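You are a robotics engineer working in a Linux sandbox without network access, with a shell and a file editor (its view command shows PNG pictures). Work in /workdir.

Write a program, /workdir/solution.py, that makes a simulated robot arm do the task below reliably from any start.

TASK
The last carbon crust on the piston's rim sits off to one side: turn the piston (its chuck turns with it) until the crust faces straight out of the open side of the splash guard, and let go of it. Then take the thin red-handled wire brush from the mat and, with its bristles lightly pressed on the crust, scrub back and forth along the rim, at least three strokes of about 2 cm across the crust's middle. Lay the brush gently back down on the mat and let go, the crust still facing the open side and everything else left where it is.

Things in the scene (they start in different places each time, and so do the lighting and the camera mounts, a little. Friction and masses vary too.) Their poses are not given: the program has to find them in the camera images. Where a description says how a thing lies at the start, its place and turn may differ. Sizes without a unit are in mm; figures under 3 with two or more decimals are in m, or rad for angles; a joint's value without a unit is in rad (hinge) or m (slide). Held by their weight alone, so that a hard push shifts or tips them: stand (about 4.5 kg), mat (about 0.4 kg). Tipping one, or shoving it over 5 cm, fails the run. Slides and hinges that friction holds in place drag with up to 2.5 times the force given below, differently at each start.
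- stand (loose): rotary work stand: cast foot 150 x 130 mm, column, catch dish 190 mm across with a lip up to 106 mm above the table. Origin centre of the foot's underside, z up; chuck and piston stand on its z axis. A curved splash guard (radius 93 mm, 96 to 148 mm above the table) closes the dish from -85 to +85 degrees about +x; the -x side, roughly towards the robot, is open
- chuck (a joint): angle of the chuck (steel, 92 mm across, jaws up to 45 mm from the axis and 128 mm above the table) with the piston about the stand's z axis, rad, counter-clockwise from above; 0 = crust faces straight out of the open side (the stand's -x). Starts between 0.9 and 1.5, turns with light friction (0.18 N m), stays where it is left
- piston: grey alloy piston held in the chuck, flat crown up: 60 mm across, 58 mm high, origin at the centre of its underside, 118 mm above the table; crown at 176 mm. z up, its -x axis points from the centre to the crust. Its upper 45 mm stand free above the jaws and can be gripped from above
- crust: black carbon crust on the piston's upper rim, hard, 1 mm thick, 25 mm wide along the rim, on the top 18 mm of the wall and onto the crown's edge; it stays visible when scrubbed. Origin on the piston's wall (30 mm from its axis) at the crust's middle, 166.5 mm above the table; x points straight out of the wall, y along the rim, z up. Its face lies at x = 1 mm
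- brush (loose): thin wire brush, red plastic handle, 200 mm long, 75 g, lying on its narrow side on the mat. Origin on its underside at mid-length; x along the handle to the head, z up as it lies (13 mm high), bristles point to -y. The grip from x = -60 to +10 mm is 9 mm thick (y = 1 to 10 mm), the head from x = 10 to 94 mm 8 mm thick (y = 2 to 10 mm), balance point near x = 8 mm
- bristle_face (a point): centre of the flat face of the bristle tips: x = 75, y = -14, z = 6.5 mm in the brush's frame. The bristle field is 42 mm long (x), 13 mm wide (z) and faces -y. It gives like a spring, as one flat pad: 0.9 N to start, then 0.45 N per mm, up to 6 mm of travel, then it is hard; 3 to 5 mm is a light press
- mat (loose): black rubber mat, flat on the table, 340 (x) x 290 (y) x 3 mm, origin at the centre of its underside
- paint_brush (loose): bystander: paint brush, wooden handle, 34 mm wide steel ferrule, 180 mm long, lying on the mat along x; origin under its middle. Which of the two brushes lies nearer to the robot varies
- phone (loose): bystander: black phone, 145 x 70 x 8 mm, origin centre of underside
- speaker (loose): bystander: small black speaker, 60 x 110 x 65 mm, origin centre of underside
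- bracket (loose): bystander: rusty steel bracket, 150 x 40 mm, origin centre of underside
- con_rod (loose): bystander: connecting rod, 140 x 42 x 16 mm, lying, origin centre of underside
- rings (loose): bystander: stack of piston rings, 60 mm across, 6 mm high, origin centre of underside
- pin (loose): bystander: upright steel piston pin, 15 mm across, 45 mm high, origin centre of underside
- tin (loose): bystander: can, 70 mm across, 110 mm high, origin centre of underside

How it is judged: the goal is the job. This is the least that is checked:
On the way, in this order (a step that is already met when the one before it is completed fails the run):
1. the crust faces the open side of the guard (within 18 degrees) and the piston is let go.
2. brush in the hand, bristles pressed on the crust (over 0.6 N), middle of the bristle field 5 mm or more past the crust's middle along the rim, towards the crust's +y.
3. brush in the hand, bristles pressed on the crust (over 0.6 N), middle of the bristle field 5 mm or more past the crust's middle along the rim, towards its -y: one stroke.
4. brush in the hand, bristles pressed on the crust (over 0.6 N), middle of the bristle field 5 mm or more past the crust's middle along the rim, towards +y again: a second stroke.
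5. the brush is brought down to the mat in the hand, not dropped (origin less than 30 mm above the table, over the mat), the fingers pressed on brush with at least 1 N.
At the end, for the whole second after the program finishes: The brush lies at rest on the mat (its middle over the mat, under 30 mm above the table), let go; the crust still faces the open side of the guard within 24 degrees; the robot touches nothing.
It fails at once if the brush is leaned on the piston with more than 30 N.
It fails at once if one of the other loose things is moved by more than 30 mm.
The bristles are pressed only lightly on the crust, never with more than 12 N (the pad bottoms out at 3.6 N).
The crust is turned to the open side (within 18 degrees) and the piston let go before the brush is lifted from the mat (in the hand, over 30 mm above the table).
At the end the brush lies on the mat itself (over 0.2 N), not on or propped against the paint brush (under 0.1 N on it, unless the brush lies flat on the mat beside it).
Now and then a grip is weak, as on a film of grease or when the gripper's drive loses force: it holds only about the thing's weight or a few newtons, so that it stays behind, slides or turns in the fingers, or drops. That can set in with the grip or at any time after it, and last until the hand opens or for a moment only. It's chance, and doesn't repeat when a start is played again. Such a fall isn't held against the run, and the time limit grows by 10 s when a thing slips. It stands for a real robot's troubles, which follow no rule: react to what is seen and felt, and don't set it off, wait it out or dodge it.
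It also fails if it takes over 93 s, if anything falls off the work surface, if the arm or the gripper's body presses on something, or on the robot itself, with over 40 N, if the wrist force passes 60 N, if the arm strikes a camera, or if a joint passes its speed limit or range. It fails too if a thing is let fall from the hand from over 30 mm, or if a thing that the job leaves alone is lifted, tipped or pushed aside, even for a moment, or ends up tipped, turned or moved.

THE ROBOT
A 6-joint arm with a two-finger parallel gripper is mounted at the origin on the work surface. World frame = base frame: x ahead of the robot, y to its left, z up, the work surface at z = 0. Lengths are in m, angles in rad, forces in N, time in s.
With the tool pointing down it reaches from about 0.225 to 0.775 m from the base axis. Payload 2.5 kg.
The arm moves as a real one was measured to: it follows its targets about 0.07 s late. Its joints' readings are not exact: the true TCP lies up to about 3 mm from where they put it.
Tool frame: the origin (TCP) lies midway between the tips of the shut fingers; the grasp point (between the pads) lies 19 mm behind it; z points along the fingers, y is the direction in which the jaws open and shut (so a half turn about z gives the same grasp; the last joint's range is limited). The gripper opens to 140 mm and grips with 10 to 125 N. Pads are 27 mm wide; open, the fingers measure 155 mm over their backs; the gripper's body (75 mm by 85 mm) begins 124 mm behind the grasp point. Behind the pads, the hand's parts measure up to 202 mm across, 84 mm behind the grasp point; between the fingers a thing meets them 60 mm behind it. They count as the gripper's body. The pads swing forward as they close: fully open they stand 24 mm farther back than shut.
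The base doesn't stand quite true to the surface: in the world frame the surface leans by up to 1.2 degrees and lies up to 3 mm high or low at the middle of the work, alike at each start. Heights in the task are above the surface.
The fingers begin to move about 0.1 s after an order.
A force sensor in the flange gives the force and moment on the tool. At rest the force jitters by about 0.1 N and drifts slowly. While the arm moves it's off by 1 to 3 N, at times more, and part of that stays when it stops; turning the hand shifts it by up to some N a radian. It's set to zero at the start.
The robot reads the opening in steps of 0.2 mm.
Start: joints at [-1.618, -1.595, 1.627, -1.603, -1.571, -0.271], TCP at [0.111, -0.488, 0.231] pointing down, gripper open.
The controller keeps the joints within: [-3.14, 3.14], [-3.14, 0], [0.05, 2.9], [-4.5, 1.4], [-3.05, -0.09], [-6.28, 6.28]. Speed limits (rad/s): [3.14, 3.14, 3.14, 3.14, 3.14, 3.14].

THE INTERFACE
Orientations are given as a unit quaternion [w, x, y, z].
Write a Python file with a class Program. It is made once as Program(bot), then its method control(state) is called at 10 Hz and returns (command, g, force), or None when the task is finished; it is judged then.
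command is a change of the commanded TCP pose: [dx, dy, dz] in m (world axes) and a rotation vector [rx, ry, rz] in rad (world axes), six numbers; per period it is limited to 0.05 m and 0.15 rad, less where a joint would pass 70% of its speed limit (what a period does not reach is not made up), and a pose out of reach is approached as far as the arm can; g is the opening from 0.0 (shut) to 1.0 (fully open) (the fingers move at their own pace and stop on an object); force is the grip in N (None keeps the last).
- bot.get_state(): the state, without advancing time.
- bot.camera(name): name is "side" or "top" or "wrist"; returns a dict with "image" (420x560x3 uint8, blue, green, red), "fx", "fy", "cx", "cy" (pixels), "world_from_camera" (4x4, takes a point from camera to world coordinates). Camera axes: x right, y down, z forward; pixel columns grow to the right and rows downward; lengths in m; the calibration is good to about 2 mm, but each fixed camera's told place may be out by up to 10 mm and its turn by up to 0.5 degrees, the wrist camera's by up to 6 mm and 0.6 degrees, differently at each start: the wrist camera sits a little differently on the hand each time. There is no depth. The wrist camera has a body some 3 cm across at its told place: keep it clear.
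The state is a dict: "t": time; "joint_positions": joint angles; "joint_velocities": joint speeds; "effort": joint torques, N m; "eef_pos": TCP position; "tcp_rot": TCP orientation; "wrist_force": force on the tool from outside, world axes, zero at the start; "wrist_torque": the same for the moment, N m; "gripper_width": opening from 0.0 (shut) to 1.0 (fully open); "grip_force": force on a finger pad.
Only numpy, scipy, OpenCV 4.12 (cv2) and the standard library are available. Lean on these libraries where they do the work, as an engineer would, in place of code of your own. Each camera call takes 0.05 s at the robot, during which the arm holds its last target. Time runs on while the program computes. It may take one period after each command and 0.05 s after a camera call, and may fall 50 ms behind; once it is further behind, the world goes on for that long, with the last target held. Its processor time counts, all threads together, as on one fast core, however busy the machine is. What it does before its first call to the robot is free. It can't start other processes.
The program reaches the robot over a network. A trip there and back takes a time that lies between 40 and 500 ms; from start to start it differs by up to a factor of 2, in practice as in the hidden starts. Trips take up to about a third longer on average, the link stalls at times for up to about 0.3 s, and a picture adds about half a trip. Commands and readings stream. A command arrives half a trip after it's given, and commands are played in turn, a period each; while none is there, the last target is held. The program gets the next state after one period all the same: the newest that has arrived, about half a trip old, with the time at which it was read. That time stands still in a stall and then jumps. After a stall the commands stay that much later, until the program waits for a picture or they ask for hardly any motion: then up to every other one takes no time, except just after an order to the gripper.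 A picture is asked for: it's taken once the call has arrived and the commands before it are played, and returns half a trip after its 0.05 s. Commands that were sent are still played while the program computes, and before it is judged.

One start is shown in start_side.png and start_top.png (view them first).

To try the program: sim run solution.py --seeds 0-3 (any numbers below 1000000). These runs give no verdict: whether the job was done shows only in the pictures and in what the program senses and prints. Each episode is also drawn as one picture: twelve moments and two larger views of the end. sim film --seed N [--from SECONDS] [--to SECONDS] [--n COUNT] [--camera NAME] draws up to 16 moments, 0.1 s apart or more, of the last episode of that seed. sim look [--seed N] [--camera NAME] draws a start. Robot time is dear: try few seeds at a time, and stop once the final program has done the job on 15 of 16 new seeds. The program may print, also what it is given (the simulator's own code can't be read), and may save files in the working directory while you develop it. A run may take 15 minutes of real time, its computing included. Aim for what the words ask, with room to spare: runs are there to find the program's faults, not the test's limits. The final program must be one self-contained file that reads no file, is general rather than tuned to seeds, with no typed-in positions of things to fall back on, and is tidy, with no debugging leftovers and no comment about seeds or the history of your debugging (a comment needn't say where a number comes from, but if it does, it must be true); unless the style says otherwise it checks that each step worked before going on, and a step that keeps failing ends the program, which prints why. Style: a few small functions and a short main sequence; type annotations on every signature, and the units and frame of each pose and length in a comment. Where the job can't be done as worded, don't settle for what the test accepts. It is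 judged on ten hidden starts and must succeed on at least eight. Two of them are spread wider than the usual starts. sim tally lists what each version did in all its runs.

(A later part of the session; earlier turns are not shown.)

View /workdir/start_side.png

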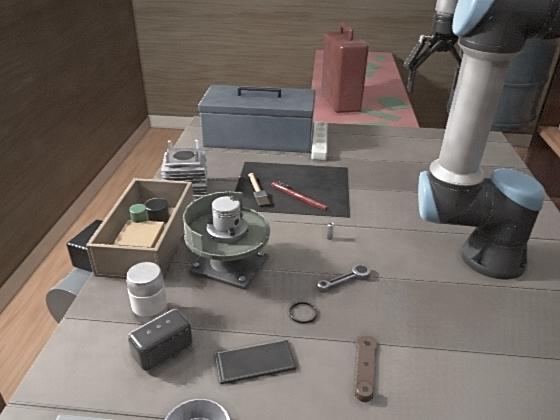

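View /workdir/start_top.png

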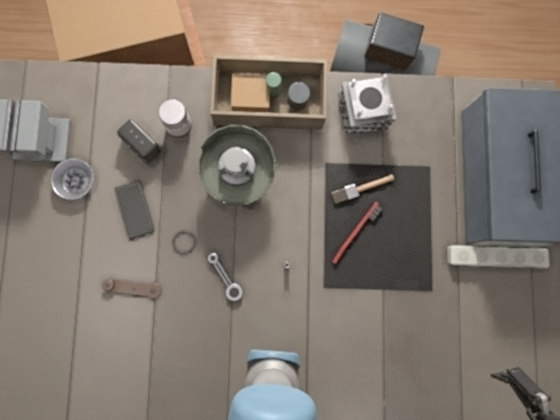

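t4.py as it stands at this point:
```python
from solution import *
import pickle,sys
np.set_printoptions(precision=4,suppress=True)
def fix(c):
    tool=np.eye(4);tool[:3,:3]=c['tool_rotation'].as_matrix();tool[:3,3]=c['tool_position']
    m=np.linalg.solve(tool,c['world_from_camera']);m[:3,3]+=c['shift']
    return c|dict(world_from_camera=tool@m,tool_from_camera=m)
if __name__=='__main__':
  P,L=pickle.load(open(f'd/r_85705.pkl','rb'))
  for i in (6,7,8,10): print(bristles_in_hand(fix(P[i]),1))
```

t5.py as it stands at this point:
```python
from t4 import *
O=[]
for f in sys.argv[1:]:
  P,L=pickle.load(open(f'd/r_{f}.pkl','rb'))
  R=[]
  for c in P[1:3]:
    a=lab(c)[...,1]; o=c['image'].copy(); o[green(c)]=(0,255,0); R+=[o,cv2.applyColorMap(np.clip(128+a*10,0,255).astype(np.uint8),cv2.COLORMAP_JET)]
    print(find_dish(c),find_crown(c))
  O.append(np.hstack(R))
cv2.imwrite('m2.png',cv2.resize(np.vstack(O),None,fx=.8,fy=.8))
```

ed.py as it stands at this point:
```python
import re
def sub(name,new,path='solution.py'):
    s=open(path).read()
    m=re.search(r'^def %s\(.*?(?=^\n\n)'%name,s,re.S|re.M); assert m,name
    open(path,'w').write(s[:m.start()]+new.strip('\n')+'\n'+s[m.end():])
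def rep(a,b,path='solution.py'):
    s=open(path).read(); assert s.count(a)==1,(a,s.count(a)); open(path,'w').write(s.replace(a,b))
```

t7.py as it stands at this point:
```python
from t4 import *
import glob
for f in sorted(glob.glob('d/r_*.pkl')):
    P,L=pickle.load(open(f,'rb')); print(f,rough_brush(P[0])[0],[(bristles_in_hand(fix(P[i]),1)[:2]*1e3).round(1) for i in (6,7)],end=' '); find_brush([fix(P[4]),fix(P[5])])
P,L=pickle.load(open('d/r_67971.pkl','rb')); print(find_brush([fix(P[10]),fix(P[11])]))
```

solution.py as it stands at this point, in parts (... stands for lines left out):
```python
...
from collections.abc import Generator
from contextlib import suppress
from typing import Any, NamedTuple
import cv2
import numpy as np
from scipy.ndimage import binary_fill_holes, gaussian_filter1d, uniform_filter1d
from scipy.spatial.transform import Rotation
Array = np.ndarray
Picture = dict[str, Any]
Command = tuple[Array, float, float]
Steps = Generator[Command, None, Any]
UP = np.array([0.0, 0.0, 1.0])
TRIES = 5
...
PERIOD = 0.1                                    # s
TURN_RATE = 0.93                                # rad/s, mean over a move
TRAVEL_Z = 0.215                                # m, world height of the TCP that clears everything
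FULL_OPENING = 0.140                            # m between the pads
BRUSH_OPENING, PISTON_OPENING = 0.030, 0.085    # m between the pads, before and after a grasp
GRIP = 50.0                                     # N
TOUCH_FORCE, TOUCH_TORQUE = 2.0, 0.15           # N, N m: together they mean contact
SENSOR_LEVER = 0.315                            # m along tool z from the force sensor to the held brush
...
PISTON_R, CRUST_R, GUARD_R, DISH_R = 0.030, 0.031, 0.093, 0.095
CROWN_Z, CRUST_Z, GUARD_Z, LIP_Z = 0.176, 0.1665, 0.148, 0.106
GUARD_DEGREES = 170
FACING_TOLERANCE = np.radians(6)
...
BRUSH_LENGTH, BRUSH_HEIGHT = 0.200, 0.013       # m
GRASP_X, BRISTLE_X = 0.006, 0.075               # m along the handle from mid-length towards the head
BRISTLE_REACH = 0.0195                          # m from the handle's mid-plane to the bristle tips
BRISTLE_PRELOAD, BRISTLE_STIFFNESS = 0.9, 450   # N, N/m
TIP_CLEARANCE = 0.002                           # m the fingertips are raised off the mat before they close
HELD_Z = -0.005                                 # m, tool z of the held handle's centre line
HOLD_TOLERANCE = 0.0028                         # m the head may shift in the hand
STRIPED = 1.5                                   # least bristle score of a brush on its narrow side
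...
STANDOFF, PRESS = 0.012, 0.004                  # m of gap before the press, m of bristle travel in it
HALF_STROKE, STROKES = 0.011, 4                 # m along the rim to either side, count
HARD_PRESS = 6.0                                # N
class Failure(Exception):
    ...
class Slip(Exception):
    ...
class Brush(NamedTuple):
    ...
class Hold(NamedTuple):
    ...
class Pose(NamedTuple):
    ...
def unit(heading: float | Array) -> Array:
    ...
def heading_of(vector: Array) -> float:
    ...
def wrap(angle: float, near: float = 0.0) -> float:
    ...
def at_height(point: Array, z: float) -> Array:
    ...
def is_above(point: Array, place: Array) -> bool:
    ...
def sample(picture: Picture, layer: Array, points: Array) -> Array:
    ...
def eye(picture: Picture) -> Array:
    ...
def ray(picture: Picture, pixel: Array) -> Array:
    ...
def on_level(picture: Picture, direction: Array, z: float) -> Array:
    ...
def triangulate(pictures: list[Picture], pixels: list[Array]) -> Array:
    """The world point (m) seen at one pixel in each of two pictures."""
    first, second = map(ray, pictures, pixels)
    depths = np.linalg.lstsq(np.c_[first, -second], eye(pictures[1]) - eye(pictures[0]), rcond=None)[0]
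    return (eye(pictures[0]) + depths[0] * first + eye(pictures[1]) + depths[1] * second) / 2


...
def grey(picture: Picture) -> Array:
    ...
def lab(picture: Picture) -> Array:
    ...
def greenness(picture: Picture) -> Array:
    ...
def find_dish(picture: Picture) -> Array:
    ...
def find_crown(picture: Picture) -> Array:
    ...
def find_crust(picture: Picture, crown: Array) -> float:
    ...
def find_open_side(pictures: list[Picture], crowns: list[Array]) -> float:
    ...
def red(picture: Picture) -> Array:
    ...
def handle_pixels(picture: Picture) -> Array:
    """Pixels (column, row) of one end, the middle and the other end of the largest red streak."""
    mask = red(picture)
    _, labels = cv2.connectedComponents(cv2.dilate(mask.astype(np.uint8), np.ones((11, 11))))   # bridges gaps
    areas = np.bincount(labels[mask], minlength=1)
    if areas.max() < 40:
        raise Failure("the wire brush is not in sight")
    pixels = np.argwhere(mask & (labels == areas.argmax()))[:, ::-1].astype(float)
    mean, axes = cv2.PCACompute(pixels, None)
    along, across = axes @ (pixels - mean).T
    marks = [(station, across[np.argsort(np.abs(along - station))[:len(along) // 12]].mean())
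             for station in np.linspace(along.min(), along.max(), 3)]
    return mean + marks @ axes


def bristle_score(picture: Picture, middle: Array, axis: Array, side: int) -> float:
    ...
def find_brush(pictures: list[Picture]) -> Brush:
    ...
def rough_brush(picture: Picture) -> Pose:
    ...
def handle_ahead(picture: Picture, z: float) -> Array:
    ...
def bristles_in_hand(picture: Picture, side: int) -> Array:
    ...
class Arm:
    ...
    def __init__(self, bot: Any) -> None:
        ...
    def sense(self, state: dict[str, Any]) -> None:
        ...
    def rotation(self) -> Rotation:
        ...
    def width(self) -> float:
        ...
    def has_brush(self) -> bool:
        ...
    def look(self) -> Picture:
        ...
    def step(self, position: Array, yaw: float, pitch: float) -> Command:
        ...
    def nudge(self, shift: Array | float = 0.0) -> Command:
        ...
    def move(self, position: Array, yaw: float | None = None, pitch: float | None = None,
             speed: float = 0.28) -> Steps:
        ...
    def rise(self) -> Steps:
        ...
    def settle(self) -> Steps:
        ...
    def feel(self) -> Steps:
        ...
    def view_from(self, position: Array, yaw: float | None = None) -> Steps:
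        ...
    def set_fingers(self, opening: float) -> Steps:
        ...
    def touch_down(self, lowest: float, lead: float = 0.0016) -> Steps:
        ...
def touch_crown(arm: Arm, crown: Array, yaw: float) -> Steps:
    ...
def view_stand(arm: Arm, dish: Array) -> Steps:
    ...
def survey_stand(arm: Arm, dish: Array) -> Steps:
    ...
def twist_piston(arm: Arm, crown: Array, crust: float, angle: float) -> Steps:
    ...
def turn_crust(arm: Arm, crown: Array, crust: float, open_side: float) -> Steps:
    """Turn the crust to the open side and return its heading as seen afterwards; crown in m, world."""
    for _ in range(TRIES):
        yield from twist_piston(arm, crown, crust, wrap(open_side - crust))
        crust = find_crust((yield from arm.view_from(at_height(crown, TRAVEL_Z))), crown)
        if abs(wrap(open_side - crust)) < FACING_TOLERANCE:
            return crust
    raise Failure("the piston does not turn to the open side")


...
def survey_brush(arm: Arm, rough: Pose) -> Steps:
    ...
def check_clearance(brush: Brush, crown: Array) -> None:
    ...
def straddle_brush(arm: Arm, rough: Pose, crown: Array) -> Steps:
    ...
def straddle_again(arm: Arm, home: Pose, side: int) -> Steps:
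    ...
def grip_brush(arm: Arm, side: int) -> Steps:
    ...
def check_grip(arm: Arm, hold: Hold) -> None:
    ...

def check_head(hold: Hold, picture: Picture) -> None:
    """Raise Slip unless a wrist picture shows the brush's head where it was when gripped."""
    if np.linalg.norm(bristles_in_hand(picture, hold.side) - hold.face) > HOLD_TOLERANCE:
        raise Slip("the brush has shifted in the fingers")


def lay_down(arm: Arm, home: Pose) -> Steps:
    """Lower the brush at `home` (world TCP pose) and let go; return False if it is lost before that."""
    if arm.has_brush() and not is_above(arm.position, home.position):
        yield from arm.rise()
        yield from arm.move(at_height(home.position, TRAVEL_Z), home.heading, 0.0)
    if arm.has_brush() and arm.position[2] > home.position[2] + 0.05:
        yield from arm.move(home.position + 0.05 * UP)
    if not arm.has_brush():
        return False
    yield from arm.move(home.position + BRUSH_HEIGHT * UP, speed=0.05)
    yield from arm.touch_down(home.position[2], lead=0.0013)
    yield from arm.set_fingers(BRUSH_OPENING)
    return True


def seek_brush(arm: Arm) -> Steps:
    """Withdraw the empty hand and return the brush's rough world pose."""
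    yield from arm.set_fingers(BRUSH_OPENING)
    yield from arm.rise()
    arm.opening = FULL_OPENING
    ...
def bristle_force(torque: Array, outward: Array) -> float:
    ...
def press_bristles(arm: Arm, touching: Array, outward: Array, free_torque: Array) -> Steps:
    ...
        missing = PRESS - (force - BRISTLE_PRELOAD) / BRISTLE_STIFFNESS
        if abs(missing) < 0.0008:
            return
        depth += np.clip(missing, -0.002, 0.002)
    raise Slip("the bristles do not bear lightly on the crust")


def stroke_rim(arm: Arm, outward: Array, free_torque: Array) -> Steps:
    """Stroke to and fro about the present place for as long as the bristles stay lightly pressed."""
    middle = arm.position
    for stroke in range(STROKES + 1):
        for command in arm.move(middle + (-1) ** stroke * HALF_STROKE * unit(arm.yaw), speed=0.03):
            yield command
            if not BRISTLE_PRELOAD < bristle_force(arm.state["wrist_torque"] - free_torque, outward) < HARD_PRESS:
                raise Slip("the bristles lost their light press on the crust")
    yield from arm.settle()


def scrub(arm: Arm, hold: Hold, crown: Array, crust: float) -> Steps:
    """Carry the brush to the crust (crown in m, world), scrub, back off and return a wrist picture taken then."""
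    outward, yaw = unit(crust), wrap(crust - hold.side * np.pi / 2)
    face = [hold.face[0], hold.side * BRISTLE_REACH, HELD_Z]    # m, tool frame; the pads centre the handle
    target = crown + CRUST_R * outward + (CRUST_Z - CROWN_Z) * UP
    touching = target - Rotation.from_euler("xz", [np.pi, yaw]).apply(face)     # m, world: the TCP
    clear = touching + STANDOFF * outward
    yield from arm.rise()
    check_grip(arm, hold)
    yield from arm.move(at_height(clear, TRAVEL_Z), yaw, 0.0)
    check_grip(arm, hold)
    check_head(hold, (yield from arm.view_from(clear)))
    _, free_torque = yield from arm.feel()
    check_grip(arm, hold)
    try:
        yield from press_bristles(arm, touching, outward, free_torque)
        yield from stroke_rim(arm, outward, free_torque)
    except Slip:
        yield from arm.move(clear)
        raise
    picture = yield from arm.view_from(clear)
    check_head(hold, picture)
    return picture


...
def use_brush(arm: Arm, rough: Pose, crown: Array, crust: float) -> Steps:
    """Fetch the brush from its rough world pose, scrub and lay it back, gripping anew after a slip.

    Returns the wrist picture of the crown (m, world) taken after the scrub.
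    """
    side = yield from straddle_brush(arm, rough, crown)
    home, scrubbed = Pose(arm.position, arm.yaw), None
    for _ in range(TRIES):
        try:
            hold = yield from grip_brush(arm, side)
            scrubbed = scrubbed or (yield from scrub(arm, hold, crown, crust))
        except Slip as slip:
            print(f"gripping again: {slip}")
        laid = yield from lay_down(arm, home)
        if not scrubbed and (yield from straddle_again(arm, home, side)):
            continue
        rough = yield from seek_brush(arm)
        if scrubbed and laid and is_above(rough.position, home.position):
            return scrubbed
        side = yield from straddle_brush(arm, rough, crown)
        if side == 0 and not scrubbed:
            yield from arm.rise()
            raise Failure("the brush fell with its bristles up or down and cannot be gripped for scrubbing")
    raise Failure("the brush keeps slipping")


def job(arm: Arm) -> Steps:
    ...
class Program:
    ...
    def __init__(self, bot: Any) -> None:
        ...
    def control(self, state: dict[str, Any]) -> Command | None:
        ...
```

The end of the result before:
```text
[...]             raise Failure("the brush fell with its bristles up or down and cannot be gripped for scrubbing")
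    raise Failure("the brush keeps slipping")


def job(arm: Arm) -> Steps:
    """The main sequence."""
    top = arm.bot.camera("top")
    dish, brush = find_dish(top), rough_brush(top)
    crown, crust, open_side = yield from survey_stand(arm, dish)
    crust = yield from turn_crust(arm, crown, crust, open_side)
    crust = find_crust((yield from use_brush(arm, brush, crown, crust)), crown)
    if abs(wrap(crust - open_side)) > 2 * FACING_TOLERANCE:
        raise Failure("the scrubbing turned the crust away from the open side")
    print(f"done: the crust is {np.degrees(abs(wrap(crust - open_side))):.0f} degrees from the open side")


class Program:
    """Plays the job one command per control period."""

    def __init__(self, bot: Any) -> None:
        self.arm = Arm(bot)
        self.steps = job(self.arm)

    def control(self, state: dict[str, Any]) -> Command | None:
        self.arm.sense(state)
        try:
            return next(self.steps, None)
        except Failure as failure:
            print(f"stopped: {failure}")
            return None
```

```bash
cd /workdir; cat > t5.py <<'E'
from t4 import *
P,L=pickle.load(open('d/r_67971.pkl','rb'));O=[]
for i in (10,11):
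    c=fix(P[i]);o=c['image'].copy();o[red(c)]=(0,255,0);O.append(o);print(handle_pixels(c),eye(c),c['tool_position'])
cv2.imwrite('m.png',cv2.resize(np.hstack(O),None,fx=1.5,fy=1.5))
E
python3 t5.py
```

View /workdir/m.png

```text
[[179.9679  62.6056]
 [285.0147  62.304 ]
 [390.0321  64.3952]] [ 0.4697 -0.1634  0.4386] [ 0.3869 -0.1611  0.215 ]
[[184.0002 166.5761]
 [245.0014 164.9438]
 [306.0006 166.8173]] [ 0.5694 -0.1714  0.4386] [ 0.4866 -0.1691  0.215 ]
```

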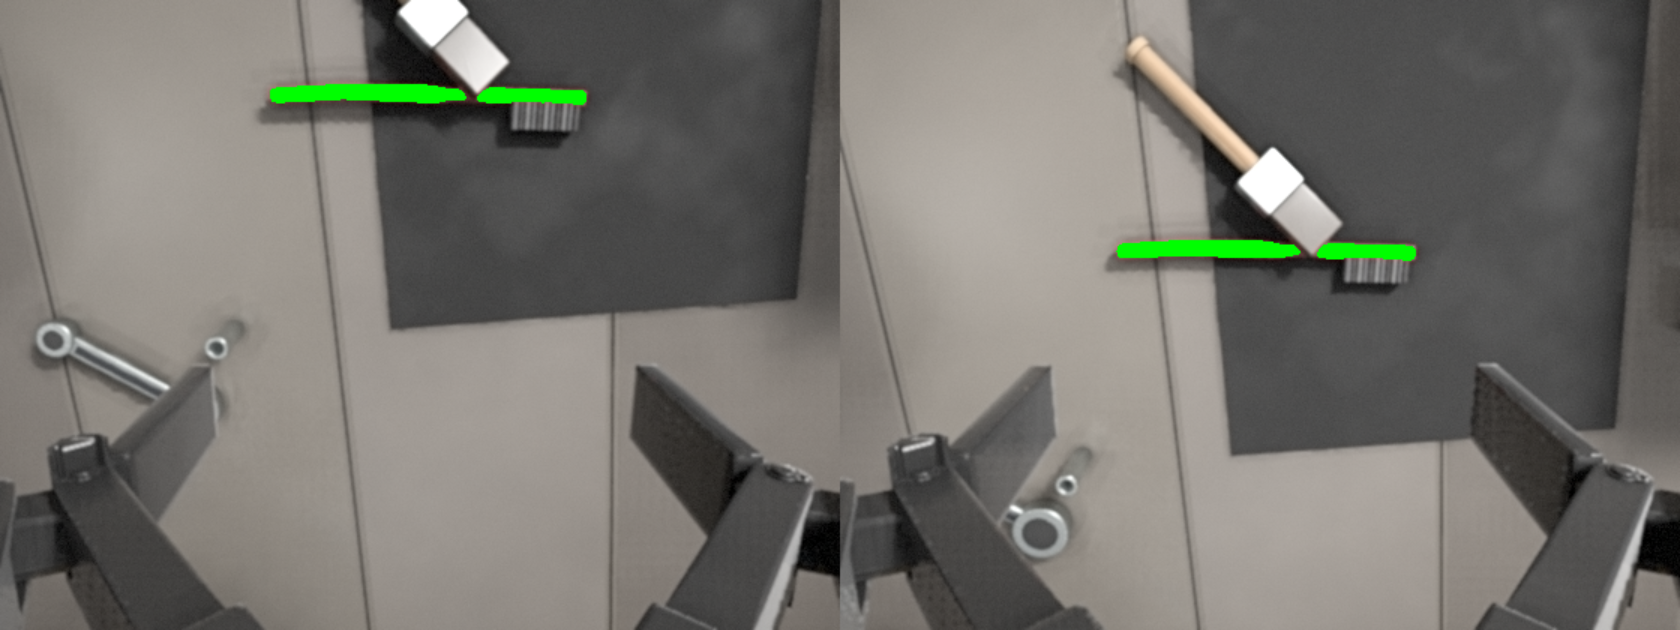

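```bash
cd /workdir; python3 - <<'E'
from ed import *
rep('np.ones((11, 11))','np.ones((17, 17))')
rep('''    return (eye(pictures[0]) + depths[0] * first + eye(pictures[1]) + depths[1] * second) / 2
''','''    one, other = eye(pictures[0]) + depths[0] * first, eye(pictures[1]) + depths[1] * second
    if np.linalg.norm(one - other) > 0.012:
        raise Failure("the two views do not show the same point")
    return (one + other) / 2
''')
sub('lay_down','''
def lay_down(arm: Arm, home: Pose) -> Steps:
    """Lower the brush at `home` (world TCP pose) and let go; return False if it is lost before that."""
    if arm.has_brush() and not is_above(arm.position, home.position):
        yield from arm.rise()
        yield from arm.move(at_height(home.position, TRAVEL_Z), home.heading, 0.0)
    for gap, speed in ((0.05, 0.28), (BRUSH_HEIGHT, 0.05)):     # m left below the brush, m/s
        if arm.has_brush() and arm.position[2] > home.position[2] + gap:
            yield from arm.move(at_height(arm.position, home.position[2] + gap), speed=speed)
    if not arm.has_brush():
        return False
    yield from arm.touch_down(home.position[2], lead=0.0013)
    yield from arm.set_fingers(BRUSH_OPENING)
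    return True
''')
rep('''        if side == 0 and not scrubbed:
            yield from arm.rise()
            raise Failure("the brush fell with its bristles up or down and cannot be gripped for scrubbing")
''','')
rep('''    for _ in range(TRIES):
        try:
            hold =''','''    for _ in range(TRIES):
        if side == 0 and not scrubbed:
            yield from arm.rise()
            raise Failure("the brush lies with its bristles up or down and cannot be gripped for scrubbing")
        try:
            hold =''')
sub('stroke_rim','''
def stroke_rim(arm: Arm, outward: Array, free_torque: Array) -> Steps:
    """Stroke to and fro about the present place for as long as the bristles stay lightly pressed."""
    middle, forces = arm.position, []           # m, world: the TCP; N
    for stroke in range(STROKES + 1):
        for command in arm.move(middle + (-1) ** stroke * HALF_STROKE * unit(arm.yaw), speed=0.03):
            yield command
            forces.append(bristle_force(arm.state["wrist_torque"] - free_torque, outward))
            if not BRISTLE_PRELOAD < forces[-1] < HARD_PRESS:
                raise Slip("the bristles lost their light press on the crust")
    yield from arm.settle()
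    print(f"scrubbed: {STROKES} strokes at {min(forces):.1f} to {max(forces):.1f} N")
''')
rep('''    target = crown + CRUST_R * outward + (CRUST_Z - CROWN_Z) * UP
''','''    target = crown + CRUST_R * outward + (CRUST_Z - CROWN_Z) * UP               # m, world: the crust's face
''')
E
python3 t7.py | tail -c 200; md5sum solution.py; sim run solution.py --seeds 100-107
```

```text
rray([70.5, 19.4])] d/r_98433.pkl [ 0.6242 -0.3084  0.013 ] [array([70.7, 20.2]), array([70.3, 19.7])] Brush(grasp=array([ 0.5043, -0.1831,  0.0176]), axis=array([-0.087 , -0.9962,  0.0007]), side=1)
537bea180e210f9a87e692085b4927dd  solution.py
seed 100: ran (55.17 s, 0.07 s of it while the program computed)
  peaks (forces smoothed over 0.04 s; joint_speed as a share of its limit): {'wrist_N': 22.4, 'joint_speed': 0.47}
  printed:
    scrubbed: 4 strokes at 2.8 to 2.9 N
    done: the crust is 5 degrees from the open side
seed 101: ran (56.48 s, 0.08 s of it while the program computed)
  peaks (forces smoothed over 0.04 s; joint_speed as a share of its limit): {'wrist_N': 16.27, 'joint_speed': 0.46}
  printed:
    scrubbed: 4 strokes at 3.0 to 3.1 N
    done: the crust is 1 degrees from the open side
seed 102: ran (54.03 s, 0.07 s of it while the program computed)
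  peaks (forces smoothed over 0.04 s; joint_speed as a share of its limit): {'wrist_N': 22.18, 'joint_speed': 0.46}
  printed:
    scrubbed: 4 strokes at 3.0 to 3.0 N
    done: the crust is 7 degrees from the open side
seed 103: ran (59.2 s, 0.07 s of it while the program computed)
  peaks (forces smoothed over 0.04 s; joint_speed as a share of its limit): {'wrist_N': 19.31, 'joint_speed': 0.46}
  printed:
    scrubbed: 4 strokes at 2.7 to 3.0 N
    done: the crust is 4 degrees from the open side
seed 104: ran (54.14 s, 0.06 s of it while the program computed)
  peaks (forces smoothed over 0.04 s; joint_speed as a share of its limit): {'wrist_N': 17.33, 'joint_speed': 0.48}
  printed:
    scrubbed: 4 strokes at 2.9 to 3.0 N
    done: the crust is 4 degrees from the open side
seed 105: ran (51.01 s, 0.07 s of it while the program computed)
  peaks (forces smoothed over 0.04 s; joint_speed as a share of its limit): {'wrist_N': 23.65, 'joint_speed': 0.46}
  printed:
    scrubbed: 4 strokes at 3.0 to 3.1 N
    done: the crust is 2 degrees from the open side
seed 106: ran (49.66 s, 0.08 s of it while the program computed)
  peaks (forces smoothed over 0.04 s; joint_speed as a share of its limit): {'wrist_N': 16.0, 'joint_speed': 0.46}
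  printed:
    scrubbed: 4 strokes at 2.8 to 2.9 N
    done: the crust is 2 degrees from the open side
seed 107: ran (53.73 s, 0.07 s of it while the program computed)
  peaks (forces smoothed over 0.04 s; joint_speed as a share of its limit): {'wrist_N': 19.8, 'joint_speed': 0.46}
  printed:
    scrubbed: 4 strokes at 2.9 to 3.1 N
    done: the crust is 5 degrees from the open side
seed 100 drawn, picture: /workdir/pics/film_33_100.png
seed 101 drawn, picture: /workdir/pics/film_33_101.png
seed 102 drawn, picture: /workdir/pics/film_33_102.png
seed 103 drawn, picture: /workdir/pics/film_33_103.png
seed 104 drawn, picture: /workdir/pics/film_33_104.png
seed 105 drawn, picture: /workdir/pics/film_33_105.png
seed 106 drawn, picture: /workdir/pics/film_33_106.png
seed 107 drawn, picture: /workdir/pics/film_33_107.png
8 run
```

```bash
cd /workdir; cat > ends.py <<'E'
import cv2,numpy as np,sys,glob
O=[]
for s in range(int(sys.argv[1]),int(sys.argv[2])+1):
    im=cv2.imread(sorted(glob.glob(f'pics/film_*_{s}.png'))[-1]); O.append(np.hstack([np.vstack([im[:225,:300],im[450:675,900:]]),im[675:]]))
cv2.imwrite('m.png',cv2.resize(np.vstack([np.hstack(O[i:i+2]) for i in range(0,len(O),2)]),None,fx=.66,fy=.66,interpolation=cv2.INTER_AREA))
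E
python3 ends.py 100 107; sim film --seed 102 --from 35.5 --to 41.5 --n 16 --camera wrist | tee f.txt; cp $(grep -o '/workdir.*png' f.txt) m2.png
```

View /workdir/m.png

View /workdir/m2.png

```text
picture: /workdir/pics/part_0_102.png
```

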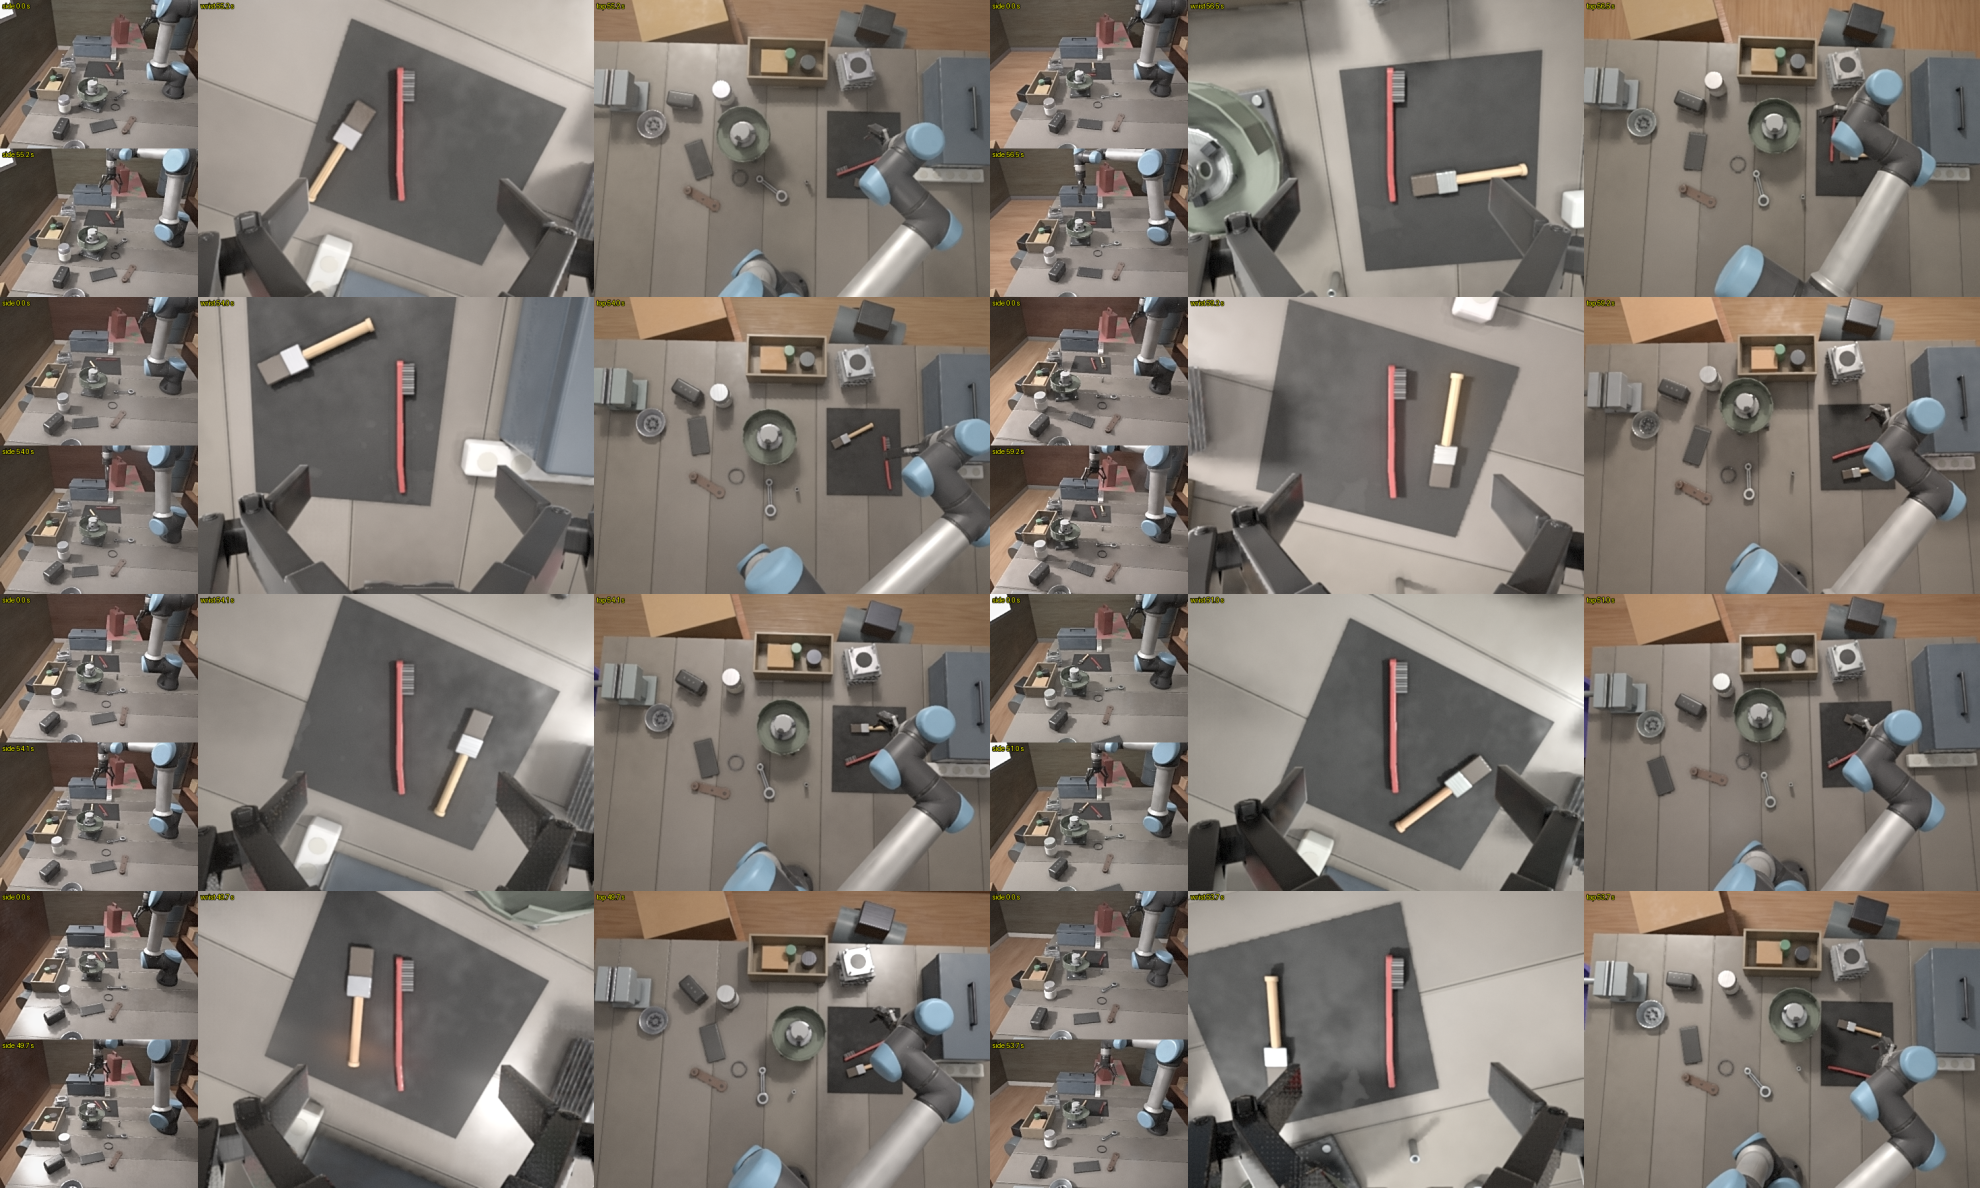

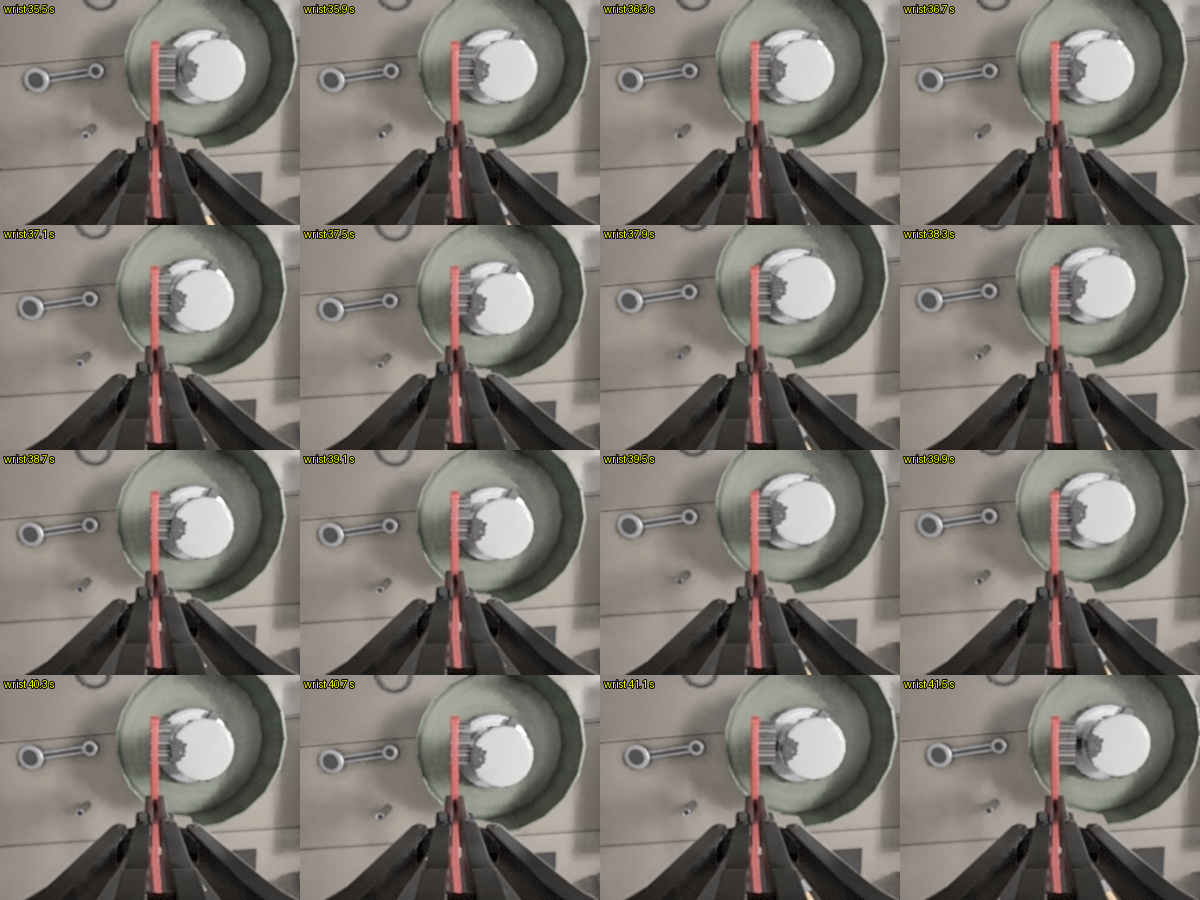

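```bash
cd /workdir; sim run solution.py --seeds 108-115 | grep -v drawn; python3 ends.py 108 115; md5sum solution.py; sim tally | tail -20; awk 'length>120' solution.py; grep -n -i 'dbg\|seed\|open(' solution.py; wc -l solution.py
```

View /workdir/m.png

```text
seed 108: ran (50.45 s, 0.07 s of it while the program computed)
  peaks (forces smoothed over 0.04 s; joint_speed as a share of its limit): {'wrist_N': 22.31, 'joint_speed': 0.46}
  printed:
    scrubbed: 4 strokes at 3.0 to 3.1 N
    done: the crust is 8 degrees from the open side
seed 109: ran (60.03 s, 0.07 s of it while the program computed)
  peaks (forces smoothed over 0.04 s; joint_speed as a share of its limit): {'wrist_N': 17.47, 'joint_speed': 0.46}
  printed:
    scrubbed: 4 strokes at 2.9 to 3.0 N
    done: the crust is 6 degrees from the open side
seed 110: ran (54.1 s, 0.07 s of it while the program computed)
  peaks (forces smoothed over 0.04 s; joint_speed as a share of its limit): {'wrist_N': 14.52, 'joint_speed': 0.46}
  printed:
    scrubbed: 4 strokes at 2.8 to 3.0 N
    done: the crust is 3 degrees from the open side
seed 111: ran (56.03 s, 0.07 s of it while the program computed)
  peaks (forces smoothed over 0.04 s; joint_speed as a share of its limit): {'wrist_N': 16.34, 'joint_speed': 0.46}
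  printed:
    gripping again: the grip went weak
    scrubbed: 4 strokes at 2.9 to 3.0 N
    done: the crust is 4 degrees from the open side
seed 112: ran (63.36 s, 0.07 s of it while the program computed)
  peaks (forces smoothed over 0.04 s; joint_speed as a share of its limit): {'wrist_N': 17.83, 'joint_speed': 0.46}
  printed:
    scrubbed: 4 strokes at 2.6 to 2.7 N
    done: the crust is 2 degrees from the open side
seed 113: ran (60.83 s, 0.06 s of it while the program computed)
  peaks (forces smoothed over 0.04 s; joint_speed as a share of its limit): {'wrist_N': 17.95, 'joint_speed': 0.46}
  printed:
    scrubbed: 4 strokes at 2.7 to 2.9 N
    done: the crust is 6 degrees from the open side
seed 114: ran (50.41 s, 0.07 s of it while the program computed)
  peaks (forces smoothed over 0.04 s; joint_speed as a share of its limit): {'wrist_N': 14.49, 'joint_speed': 0.46}
  printed:
    scrubbed: 4 strokes at 2.8 to 2.9 N
    done: the crust is 6 degrees from the open side
seed 115: ran (51.5 s, 0.07 s of it while the program computed)
  peaks (forces smoothed over 0.04 s; joint_speed as a share of its limit): {'wrist_N': 21.38, 'joint_speed': 0.46}
  printed:
    scrubbed: 4 strokes at 2.8 to 2.9 N
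    done: the crust is 8 degrees from the open side
8 run
537bea180e210f9a87e692085b4927dd  solution.py
versions 1-1: 1 runs
version 2, probe1.py: 3 runs, on seeds 1-3; peak wrist force 2 N, highest fall 0 mm, largest shift of a thing to be left alone 0 mm
version 3, dev.py: 1 runs, on seeds 1; peak wrist force 24 N, highest fall 0 mm, largest shift of a thing to be left alone 0 mm
version 4, dev.py: 1 runs, on seeds 1; peak wrist force 31 N, highest fall 0 mm, largest shift of a thing to be left alone 0 mm
version 5, dev.py: 4 runs, on seeds 2-5; peak wrist force 42 N, highest fall 0 mm, largest shift of a thing to be left alone 0 mm
version 6, dev.py: 6 runs, on seeds 6-11; peak wrist force 30 N, highest fall 0 mm, largest shift of a thing to be left alone 0 mm
version 7, dev.py: 4 runs, on seeds 8,12-14; peak wrist force 26 N, highest fall 162 mm, largest shift of a thing to be left alone 6 mm
version 8, dev.py: 1 runs, on seeds 15; peak wrist force 23 N, highest fall 0 mm, largest shift of a thing to be left alone 0 mm
version 9, dev.py: 1 runs, on seeds 16; peak wrist force 20 N, highest fall 0 mm, largest shift of a thing to be left alone 0 mm
version 10, dev.py: 1 runs, on seeds 12; peak wrist force 18 N, highest fall 162 mm, largest shift of a thing to be left alone 320 mm
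version 11, dev.py: 1 runs, on seeds 11; peak wrist force 34 N, highest fall 52 mm, largest shift of a thing to be left alone 0 mm
version 12, dev.py: 1 runs, on seeds 17; peak wrist force 14 N, highest fall 0 mm, largest shift of a thing to be left alone 0 mm
version 13, solution.py as it stands: 16 runs, on seeds 100-115; peak wrist force 24 N, highest fall 0 mm, largest shift of a thing to be left alone 0 mm
702 solution.py
```

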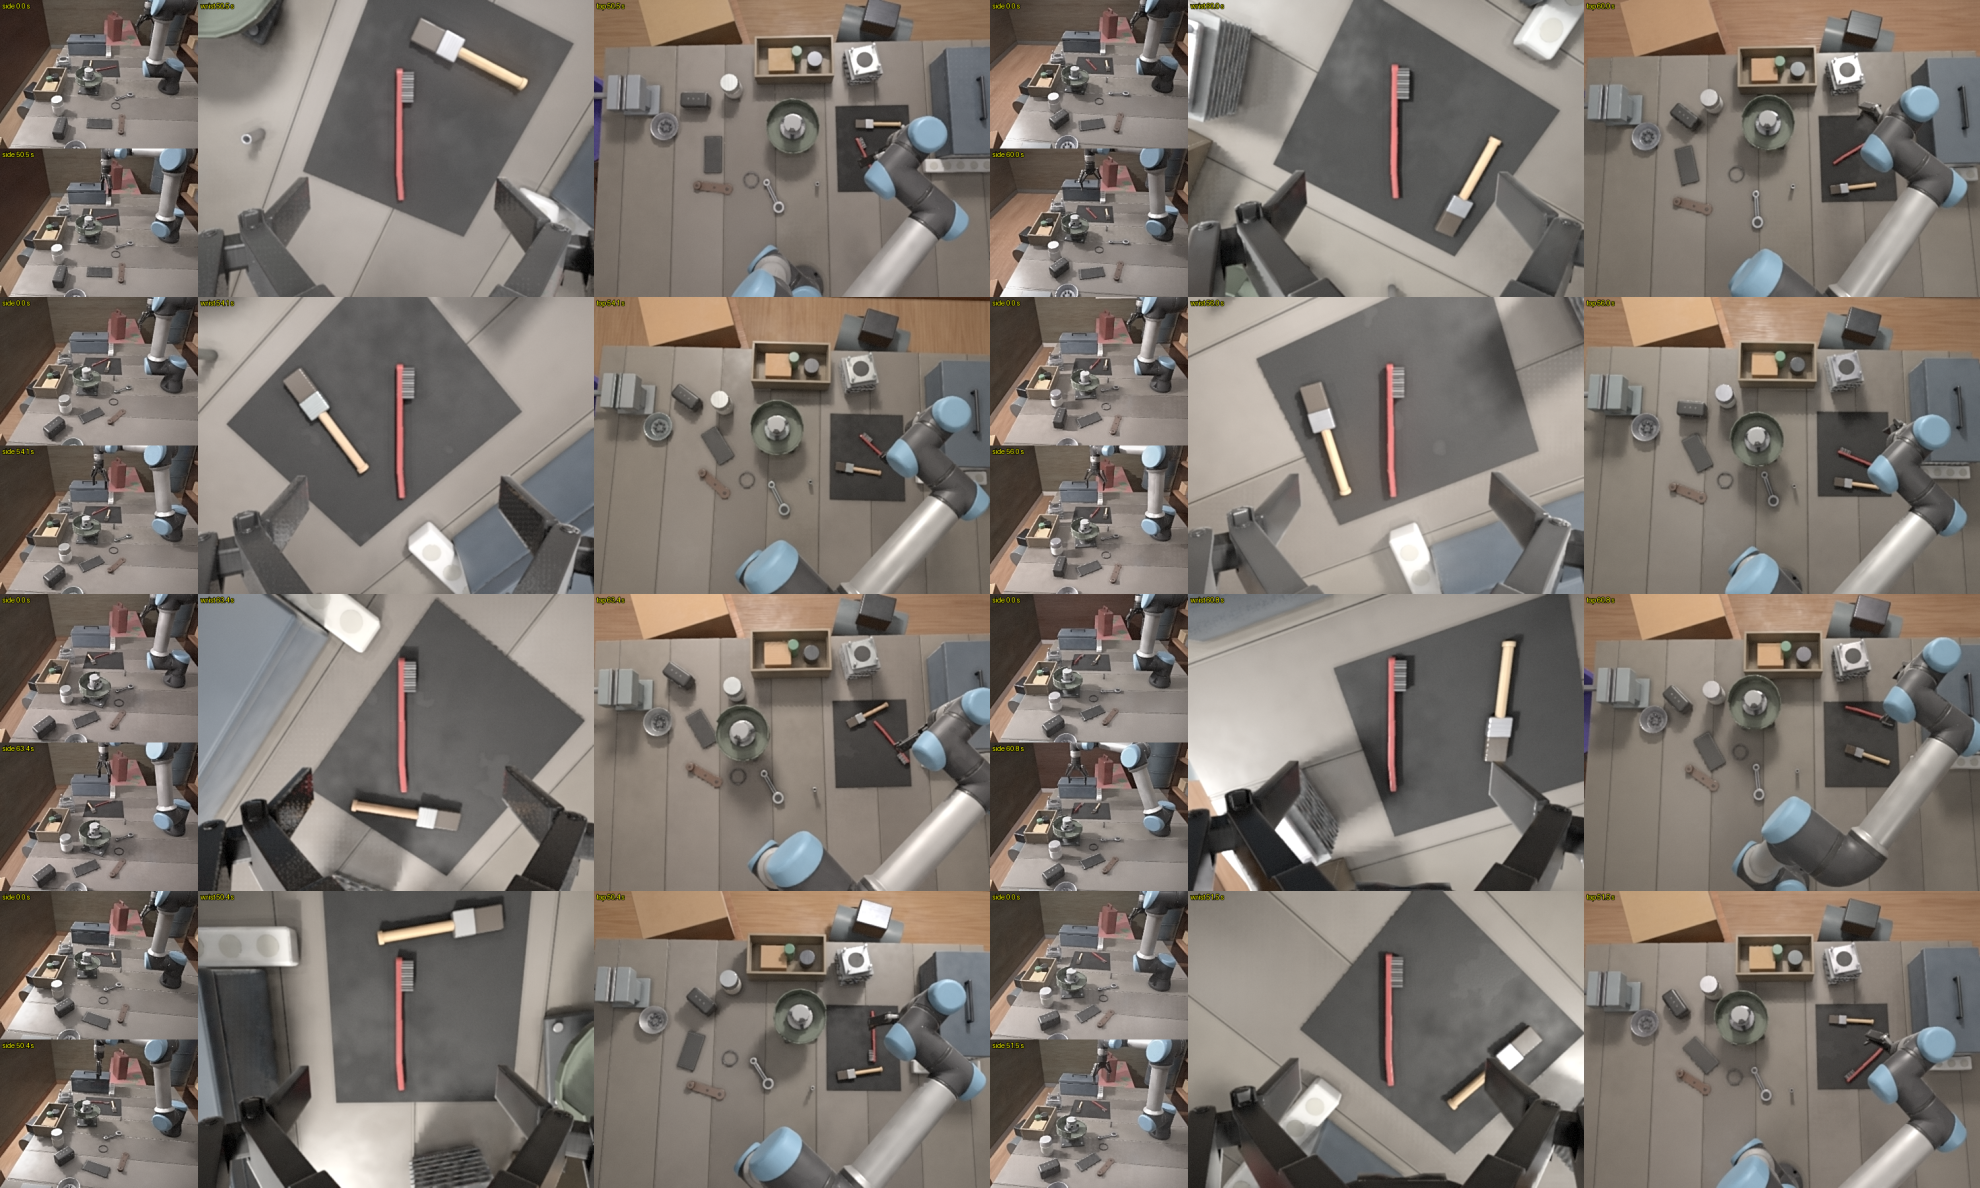

